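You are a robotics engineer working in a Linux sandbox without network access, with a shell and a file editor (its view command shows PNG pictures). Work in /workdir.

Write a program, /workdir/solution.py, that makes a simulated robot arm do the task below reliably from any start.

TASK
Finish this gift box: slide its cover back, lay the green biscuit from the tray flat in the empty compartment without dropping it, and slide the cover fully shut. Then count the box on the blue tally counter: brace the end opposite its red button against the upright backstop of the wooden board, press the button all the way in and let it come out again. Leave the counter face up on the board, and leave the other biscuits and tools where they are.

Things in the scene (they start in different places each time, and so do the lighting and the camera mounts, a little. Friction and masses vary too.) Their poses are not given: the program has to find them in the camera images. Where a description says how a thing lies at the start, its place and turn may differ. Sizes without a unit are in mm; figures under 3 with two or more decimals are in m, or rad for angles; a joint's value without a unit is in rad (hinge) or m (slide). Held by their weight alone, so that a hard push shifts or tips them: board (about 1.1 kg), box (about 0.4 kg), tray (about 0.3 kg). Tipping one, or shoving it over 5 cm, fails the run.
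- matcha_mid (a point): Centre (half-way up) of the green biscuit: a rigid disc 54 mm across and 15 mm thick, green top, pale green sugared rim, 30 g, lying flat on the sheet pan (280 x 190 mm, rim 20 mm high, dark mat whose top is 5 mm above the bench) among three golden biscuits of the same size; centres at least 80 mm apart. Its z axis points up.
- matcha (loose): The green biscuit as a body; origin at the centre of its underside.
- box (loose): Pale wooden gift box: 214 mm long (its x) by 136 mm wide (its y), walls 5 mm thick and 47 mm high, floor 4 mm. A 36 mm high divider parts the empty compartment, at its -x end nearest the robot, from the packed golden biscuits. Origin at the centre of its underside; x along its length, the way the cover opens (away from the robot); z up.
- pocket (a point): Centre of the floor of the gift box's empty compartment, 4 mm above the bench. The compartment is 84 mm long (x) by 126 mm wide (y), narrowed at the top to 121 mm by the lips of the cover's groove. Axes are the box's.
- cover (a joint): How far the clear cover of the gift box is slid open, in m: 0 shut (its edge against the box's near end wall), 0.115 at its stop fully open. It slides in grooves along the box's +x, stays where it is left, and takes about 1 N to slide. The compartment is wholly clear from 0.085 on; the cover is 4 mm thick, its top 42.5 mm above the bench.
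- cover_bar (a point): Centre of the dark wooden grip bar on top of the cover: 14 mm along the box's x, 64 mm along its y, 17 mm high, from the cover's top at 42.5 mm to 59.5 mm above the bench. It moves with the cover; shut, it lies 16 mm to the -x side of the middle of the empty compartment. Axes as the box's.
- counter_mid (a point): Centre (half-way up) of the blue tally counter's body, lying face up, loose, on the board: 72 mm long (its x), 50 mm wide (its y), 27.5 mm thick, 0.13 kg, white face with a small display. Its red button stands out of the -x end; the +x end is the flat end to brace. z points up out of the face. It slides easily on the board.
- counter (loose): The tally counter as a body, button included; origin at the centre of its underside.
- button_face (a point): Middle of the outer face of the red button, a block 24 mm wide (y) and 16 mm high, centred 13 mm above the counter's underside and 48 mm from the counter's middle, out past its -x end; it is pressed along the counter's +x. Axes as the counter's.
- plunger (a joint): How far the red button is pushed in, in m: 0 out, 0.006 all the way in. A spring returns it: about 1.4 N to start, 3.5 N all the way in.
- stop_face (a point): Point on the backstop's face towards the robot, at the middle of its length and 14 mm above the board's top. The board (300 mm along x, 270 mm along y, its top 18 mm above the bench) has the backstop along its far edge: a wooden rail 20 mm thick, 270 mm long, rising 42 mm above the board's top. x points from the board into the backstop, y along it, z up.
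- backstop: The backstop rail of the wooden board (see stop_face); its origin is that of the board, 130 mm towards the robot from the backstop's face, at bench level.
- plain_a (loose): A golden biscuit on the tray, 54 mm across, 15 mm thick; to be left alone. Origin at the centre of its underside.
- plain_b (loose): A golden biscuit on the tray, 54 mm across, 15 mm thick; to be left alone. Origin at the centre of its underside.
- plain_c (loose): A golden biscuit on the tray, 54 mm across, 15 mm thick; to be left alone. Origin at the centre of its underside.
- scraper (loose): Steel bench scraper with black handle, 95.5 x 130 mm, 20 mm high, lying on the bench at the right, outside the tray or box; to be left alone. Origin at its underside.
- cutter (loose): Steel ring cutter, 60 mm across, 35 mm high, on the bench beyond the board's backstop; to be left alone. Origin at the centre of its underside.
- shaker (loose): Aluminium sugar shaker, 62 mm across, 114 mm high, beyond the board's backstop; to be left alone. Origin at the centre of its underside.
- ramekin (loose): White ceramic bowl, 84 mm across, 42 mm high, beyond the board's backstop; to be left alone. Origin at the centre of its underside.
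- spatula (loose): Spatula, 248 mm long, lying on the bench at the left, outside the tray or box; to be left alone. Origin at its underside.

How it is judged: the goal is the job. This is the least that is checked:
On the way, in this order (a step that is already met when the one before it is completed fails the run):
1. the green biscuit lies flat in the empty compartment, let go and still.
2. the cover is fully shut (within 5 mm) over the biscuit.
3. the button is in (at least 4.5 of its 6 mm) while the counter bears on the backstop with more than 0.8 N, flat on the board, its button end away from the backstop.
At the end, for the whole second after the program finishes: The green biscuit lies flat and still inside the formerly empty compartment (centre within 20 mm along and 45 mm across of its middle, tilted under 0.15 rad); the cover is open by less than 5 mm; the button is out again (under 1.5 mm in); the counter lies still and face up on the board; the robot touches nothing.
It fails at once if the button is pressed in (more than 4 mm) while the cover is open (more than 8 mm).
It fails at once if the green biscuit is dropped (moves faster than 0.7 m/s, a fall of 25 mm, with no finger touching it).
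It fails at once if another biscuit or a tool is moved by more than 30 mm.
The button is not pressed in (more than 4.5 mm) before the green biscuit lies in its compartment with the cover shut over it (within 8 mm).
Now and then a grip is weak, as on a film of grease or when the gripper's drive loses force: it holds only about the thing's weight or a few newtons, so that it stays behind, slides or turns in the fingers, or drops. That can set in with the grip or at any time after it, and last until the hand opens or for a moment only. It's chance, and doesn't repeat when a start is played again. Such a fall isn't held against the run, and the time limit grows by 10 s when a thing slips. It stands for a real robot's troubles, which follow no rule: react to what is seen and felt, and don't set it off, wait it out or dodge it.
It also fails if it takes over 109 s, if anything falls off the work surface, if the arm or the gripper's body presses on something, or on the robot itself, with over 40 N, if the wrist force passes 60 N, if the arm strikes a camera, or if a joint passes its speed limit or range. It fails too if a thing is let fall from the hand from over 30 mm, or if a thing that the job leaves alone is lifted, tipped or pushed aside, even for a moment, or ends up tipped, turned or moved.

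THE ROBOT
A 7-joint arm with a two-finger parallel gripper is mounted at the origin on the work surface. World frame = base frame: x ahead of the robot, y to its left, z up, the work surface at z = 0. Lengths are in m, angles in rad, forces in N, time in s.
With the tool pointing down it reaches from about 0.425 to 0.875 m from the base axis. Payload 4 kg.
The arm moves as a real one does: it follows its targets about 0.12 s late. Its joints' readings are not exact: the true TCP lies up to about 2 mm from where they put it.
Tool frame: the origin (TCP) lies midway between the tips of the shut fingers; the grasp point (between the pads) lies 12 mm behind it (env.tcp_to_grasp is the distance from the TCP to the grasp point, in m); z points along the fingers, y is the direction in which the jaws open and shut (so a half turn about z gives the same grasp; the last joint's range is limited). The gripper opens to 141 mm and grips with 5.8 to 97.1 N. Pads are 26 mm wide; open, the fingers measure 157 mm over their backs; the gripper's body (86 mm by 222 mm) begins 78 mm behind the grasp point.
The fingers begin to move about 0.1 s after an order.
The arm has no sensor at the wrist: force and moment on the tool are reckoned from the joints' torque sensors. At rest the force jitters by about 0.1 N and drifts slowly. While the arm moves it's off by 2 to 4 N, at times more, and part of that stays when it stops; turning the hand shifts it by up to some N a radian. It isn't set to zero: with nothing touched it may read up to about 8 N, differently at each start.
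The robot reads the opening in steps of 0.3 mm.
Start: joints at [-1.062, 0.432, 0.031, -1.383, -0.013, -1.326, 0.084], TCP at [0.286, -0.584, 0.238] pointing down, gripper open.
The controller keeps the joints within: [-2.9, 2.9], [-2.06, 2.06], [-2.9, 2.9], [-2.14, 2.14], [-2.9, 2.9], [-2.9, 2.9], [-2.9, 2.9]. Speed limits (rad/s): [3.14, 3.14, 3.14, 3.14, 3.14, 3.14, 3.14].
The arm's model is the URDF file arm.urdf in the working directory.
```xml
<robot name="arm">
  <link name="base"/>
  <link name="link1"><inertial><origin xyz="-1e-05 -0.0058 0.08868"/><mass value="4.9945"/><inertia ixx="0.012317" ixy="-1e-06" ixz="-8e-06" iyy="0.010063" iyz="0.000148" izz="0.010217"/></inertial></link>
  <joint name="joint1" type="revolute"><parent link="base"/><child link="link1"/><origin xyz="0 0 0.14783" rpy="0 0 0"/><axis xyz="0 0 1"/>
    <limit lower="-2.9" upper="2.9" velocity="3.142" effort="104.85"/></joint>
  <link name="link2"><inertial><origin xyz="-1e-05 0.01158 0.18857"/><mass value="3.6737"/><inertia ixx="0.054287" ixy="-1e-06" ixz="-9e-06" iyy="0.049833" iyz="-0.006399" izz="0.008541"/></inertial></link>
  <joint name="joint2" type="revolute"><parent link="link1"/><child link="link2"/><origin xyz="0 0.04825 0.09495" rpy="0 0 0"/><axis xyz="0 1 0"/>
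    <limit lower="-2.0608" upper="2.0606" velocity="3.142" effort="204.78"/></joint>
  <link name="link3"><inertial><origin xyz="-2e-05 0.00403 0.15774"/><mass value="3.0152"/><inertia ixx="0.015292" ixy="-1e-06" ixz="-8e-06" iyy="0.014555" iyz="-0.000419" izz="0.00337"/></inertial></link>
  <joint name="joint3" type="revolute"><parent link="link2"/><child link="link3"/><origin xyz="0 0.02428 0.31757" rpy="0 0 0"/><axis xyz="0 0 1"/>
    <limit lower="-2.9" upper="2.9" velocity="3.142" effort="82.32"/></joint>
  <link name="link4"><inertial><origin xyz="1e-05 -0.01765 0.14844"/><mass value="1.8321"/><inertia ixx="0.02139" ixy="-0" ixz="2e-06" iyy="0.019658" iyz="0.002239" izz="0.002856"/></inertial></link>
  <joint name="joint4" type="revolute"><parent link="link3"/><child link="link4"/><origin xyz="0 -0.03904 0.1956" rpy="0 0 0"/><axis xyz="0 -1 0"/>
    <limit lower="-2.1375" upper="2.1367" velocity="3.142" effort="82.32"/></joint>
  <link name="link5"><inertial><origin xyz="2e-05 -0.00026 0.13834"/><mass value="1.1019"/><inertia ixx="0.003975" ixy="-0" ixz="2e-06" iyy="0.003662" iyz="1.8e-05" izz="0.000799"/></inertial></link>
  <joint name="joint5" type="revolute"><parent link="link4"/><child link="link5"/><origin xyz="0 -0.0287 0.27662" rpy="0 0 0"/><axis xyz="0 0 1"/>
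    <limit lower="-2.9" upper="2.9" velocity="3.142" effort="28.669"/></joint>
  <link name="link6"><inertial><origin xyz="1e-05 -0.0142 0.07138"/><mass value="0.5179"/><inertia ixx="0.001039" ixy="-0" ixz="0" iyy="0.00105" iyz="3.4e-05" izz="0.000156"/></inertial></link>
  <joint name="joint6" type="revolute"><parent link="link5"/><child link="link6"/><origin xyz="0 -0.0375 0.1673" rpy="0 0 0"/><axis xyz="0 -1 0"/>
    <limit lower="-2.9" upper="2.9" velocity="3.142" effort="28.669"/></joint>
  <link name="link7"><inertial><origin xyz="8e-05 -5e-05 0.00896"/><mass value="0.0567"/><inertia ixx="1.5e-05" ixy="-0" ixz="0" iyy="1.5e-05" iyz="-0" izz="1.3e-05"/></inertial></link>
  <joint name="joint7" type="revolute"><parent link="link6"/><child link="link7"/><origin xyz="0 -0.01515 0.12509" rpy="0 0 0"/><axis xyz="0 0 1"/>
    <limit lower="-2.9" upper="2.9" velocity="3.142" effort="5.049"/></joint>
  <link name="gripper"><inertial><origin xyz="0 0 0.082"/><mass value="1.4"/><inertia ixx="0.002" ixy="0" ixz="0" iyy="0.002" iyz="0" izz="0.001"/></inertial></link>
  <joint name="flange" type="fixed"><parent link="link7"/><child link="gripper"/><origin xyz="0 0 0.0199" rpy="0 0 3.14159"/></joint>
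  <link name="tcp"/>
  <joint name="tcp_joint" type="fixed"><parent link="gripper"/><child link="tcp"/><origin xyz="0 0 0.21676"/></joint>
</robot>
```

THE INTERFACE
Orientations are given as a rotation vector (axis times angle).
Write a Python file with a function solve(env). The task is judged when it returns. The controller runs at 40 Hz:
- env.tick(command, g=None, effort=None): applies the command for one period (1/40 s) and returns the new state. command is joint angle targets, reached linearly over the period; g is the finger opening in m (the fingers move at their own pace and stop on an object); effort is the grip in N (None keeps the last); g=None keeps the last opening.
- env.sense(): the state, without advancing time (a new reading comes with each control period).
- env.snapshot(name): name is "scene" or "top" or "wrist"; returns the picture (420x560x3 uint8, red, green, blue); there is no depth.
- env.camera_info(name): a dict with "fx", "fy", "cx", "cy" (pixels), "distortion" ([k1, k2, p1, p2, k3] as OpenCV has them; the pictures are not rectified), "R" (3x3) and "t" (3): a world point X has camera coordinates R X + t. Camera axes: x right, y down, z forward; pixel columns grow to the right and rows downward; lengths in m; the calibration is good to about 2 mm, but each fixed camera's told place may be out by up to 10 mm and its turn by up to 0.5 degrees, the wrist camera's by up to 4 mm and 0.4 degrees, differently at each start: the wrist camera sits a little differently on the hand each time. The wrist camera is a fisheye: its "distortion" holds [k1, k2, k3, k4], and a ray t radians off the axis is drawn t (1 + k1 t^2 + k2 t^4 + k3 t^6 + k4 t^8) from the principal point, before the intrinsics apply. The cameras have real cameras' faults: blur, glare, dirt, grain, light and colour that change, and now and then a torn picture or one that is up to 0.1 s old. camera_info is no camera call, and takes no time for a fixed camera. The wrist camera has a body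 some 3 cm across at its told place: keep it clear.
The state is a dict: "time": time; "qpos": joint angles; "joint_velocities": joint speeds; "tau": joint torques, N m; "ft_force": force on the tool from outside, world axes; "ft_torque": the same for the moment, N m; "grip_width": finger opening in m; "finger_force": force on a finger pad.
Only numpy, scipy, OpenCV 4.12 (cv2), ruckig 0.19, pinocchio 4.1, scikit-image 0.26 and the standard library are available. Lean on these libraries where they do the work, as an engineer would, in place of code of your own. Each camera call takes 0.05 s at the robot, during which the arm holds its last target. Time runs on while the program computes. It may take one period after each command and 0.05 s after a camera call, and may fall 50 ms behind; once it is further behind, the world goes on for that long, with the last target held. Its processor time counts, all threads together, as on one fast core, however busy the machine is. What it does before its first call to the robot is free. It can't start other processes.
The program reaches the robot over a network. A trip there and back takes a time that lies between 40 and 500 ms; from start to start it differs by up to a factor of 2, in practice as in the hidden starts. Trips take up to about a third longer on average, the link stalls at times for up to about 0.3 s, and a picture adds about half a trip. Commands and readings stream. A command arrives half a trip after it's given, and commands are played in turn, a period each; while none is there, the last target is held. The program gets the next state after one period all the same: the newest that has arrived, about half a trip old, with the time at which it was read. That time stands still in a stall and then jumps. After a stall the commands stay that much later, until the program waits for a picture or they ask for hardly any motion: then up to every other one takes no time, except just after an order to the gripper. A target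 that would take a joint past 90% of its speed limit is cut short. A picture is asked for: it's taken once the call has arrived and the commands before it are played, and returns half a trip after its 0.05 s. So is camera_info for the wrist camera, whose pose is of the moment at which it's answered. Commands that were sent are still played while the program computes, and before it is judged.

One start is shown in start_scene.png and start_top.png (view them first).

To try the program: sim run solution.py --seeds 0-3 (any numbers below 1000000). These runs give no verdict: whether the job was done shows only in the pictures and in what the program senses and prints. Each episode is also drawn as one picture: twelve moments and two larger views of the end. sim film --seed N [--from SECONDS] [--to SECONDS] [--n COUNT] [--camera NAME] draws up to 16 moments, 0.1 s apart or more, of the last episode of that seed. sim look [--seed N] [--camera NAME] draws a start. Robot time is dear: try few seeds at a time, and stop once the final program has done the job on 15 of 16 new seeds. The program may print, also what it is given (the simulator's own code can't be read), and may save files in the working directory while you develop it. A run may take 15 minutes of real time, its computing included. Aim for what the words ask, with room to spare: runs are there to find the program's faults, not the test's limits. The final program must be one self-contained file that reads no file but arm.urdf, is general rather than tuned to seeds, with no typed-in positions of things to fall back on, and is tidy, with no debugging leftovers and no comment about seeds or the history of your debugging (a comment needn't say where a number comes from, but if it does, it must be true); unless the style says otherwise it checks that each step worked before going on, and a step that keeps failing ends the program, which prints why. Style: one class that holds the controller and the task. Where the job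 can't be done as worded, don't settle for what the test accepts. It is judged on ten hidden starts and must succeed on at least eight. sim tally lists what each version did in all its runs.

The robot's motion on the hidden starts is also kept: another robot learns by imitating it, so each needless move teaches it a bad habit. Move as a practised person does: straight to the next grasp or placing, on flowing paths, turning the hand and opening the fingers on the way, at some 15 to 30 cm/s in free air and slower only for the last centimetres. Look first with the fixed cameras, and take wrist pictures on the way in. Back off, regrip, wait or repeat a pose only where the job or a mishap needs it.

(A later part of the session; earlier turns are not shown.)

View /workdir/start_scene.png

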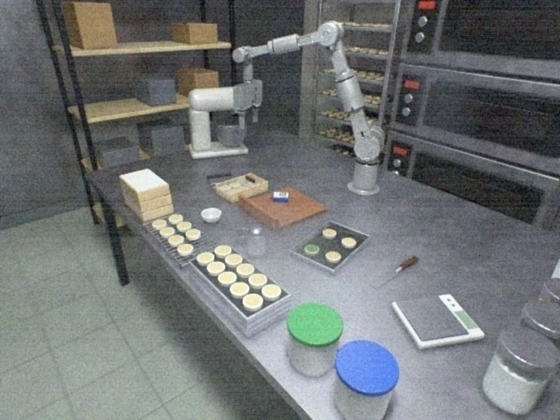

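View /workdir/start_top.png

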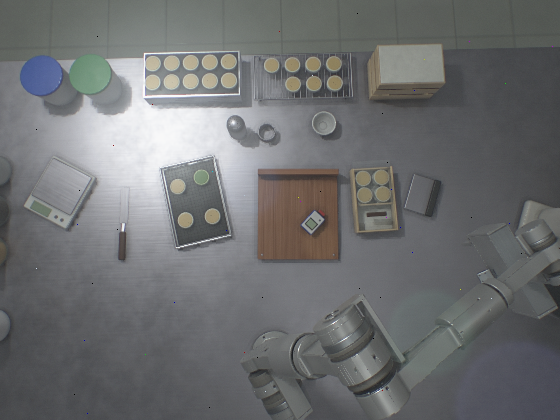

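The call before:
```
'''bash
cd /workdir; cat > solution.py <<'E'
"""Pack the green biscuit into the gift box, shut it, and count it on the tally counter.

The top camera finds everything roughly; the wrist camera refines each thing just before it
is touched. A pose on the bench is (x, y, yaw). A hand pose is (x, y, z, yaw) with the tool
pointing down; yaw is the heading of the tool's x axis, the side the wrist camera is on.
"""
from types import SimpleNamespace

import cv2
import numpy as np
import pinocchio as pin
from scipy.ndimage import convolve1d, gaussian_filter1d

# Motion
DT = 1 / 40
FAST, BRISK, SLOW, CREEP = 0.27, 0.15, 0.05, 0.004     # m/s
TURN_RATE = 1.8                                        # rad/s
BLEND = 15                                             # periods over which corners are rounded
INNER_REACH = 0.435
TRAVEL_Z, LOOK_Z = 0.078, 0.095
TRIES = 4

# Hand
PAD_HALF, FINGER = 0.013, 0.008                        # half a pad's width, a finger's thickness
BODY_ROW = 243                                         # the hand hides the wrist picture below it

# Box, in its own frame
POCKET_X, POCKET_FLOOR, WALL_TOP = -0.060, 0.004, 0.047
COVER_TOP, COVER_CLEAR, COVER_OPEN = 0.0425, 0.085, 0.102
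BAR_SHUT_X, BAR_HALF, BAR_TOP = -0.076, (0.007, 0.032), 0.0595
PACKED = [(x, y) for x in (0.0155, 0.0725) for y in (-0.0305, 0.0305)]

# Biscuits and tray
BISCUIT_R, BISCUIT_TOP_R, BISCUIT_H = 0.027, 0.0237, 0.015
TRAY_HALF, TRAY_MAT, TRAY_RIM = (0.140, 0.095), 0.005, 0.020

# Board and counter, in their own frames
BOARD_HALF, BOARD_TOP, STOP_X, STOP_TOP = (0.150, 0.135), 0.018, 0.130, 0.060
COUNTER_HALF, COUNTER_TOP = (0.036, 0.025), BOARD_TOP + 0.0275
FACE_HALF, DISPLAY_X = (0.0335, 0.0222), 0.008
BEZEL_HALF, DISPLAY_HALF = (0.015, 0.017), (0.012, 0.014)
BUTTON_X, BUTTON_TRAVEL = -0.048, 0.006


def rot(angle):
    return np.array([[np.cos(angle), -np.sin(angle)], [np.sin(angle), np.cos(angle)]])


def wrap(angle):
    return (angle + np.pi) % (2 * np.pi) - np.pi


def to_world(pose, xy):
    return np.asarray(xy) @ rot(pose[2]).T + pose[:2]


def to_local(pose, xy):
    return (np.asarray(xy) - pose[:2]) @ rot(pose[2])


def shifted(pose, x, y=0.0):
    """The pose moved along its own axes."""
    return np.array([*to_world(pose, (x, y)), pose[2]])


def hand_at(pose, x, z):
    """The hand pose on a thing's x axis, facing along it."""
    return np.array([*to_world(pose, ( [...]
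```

View /workdir/m0.png

View /workdir/m1.png

```text
1 (0.42, 0) 1 [ 0.6862  0.5437 -0.7419 -2.0107  0.4987 -0.8211 -3.4915] 0.049373241729470774
1 (0.42, 0) -1 [-0.5208  0.231   0.7419 -2.2848 -0.2188 -0.7384  3.5185] 0.04393522696950036
1 (0.5, 0.1) 1 [ 0.8153  0.6637 -0.7419 -1.8264  0.5715 -0.8782 -3.5387] 0.05220858198978595
1 (0.5, 0.1) -1 [-0.3103  0.3587  0.7419 -2.1218 -0.3439 -0.7804  3.5924] 0.0430360952498865
1 (0.68, -0.1) 1 [ 0.3146  0.9278 -0.7419 -1.3441  0.6463 -1.1151 -3.5041] 0.044723716176894523
1 (0.68, -0.1) -1 [-0.5797  0.6536  0.7419 -1.663  -0.5016 -1.0246  3.6145] 0.03933733125399641
-1 (0.42, 0) 1 [-0.5208  0.231   0.7419 -2.2848 -0.2188 -0.7384 -2.7647] 0.030443321219105576
-1 (0.42, 0) -1 [ 0.6862  0.5437 -0.7419 -2.0107  0.4987 -0.8211  2.7917] 0.03439462560156728
-1 (0.5, 0.1) 1 [-0.3103  0.3587  0.7419 -2.1218 -0.3439 -0.7804 -2.6908] 0.030540675593192602
-1 (0.5, 0.1) -1 [ 0.8153  0.6637 -0.7419 -1.8264  0.5715 -0.8782  2.7445] 0.031109976050165744
-1 (0.68, -0.1) 1 [-0.5797  0.6536  0.7419 -1.663  -0.5016 -1.0246 -2.6687] 0.0278840856443322
-1 (0.68, -0.1) -1 [ 0.3146  0.9278 -0.7419 -1.3441  0.6463 -1.1151  2.7791] 0.027127041929860596
0 [0.76, 0.8, 0.88, 0.64, 0.85, 0.77] 0.018 0.39 0.562
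1 [0.82, 0.86, 0.94, 0.54, 0.93, 0.94] 0.018 0.39 0.441
2 [0.76, 0.82, 0.88, 0.56, 0.9, 0.82] 0.02 0.38 0.426
3 [0.81, 0.74, 0.93, 0.53, 0.92, 0.86] 0.004 0.38 0.581
4 [0.85, 0.88, 0.94, 0.55, 0.93, 0.96] 0.029 0.38 0.442
5 [0.84, 0.74, 0.91, 0.59, 0.92, 0.71] 0.012 0.38 0.536
6 [0.78, 0.76, 0.89, 0.64, 0.92, 0.93] 0.018 0.38 0.477
7 [0.82, 0.87, 0.95, 0.58, 0.94, 0.94] 0.004 0.37 0.578
8 [0.84, 0.76, 0.9, 0.69, 0.88, 0.96] 0.006 0.37 0.537
9 [0.86, 0.76, 0.9, 0.61, 0.89, 0.79] 0.01 0.37 0.526
10 [0.85, 0.86, 0.94, 0.55, 0.91, 0.93] 0.008 0.38 0.634
11 [0.82, 0.5, 0.95, 0.61, 0.86, 0.41] 0.059 0.37 0.432
12 [0.82, 0.89, 0.9, 0.67, 0.93, 0.81] 0.002 0.37 0.538
13 [0.81, 0.78, 0.86, 0.69, 0.92, 0.92] 0.016 0.37 0.59
14 [0.74, 0.89, 0.94, 0.57, 0.93, 0.93] 0.007 0.38 0.593
15 [0.84, 0.87, 0.93, 0.65, 0.9, 0.86] 0.009 0.37 0.518
16 [0.8, 0.85, 0.89, 0.55, 0.94, 0.85] 0.006 0.37 0.637
17 [0.83, 0.84, 0.93, 0.6, 0.9, 0.9] 0.021 0.37 0.453
18 [0.84, 0.79, 0.94, 0.65, 0.9, 0.93] 0.008 0.36 0.504
19 [0.85, 0.81, 0.91, 0.6, 0.91, 0.67] 0.018 0.36 0.597
20 [0.85, 0.82, 0.94, 0.65, 0.94, 0.95] 0.022 0.37 0.503
21 [0.84, 0.84, 0.95, 0.59, 0.88, 0.92] 0.014 0.37 0.582
22 [0.82, 0.84, 0.93, 0.69, 0.92, 0.89] 0.027 0.37 0.663
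23 [0.81, 0.8, 0.94, 0.64, 0.96, 0.89] 0.016 0.37 0.602
24 [0.84, 0.78, 0.93, 0.62, 0.92, 0.85] 0.022 0.38 0.605
25 [0.79, 0.75, 0.91, 0.53, 0.9, 0.94] 0.004 0.38 0.453
26 [0.83, 0.84, 0.96, 0.59, 0.9, 0.91] 0.022 0.37 0.647
27 [0.86, 0.9, 0.94, 0.64, 0.92, 0.85] 0.026 0.37 0.598
28 [0.8, 0.85, 0.91, 0.61, 0.92, 0.91] 0.016 0.37 0.524
29 [0.81, 0.79, 0.94, 0.63, 0.91, 0.93] 0.014 0.37 0.602
30 [0.84, 0.84, 0.94, 0.62, 0.93, 0.93] 0.006 0.37 0.531
31 [0.8, 0.83, 0.91, 0.58, 0.95, 0.94] 0.011 0.39 0.599
32 [0.8, 0.81, 0.91, 0.58, 0.94, 0.68] 0.02 0.38 0.458
33 [0.83, 0.83, 0.96, 0.6, 0.94, 0.93] 0.016 0.38 0.59
34 [0.85, 0.75, 0.94, 0.59, 0.93, 0.94] 0.011 0.39 0.54
35 [0.85, 0.81, 0.95, 0.56, 0.9, 0.9] 0.005 0.38 0.57
36 [0.79, 0.87, 0.94, 0.68, 0.96, 0.92] -0.0 0.37 0.51
37 [0.81, 0.82, 0.92, 0.59, 0.94, 0.74] 0.009 0.38 0.48
38 [0.84, 0.91, 0.93, 0.56, 0.92, 0.9] 0.003 0.37 0.491
39 [0.74, 0.79, 0.93, 0.69, 0.91, 0.94] 0.002 0.36 0.588
40 [0.81, 0.85, 0.92, 0.61, 0.91, 0.75] 0.006 0.36 0.606
41 [0.73, 0.86, 0.94, 0.58, 0.9, 0.92] 0.003 0.36 0.495
42 [0.8, 0.77, 0.95, 0.52, 0.92, 0.9] 0.014 0.35 0.54
43 [0.82, 0.84, 0.9, 0.72, 0.94, 0.79] 0.006 0.36 0.594
44 [0.79, 0.85, 0.92, 0.52, 0.93, 0.83] 0.006 0.36 0.514
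45 [0.83, 0.82, 0.94, 0.55, 0.89, 0.95] 0.018 0.35 0.413
46 [0.84, 0.86, 0.94, 0.69, 0.91, 0.97] 0.022 0.36 0.59
47 [0.78, 0.82, 0.85, 0.48, 0.91, 0.8] 0.032 0.36 0.636
```

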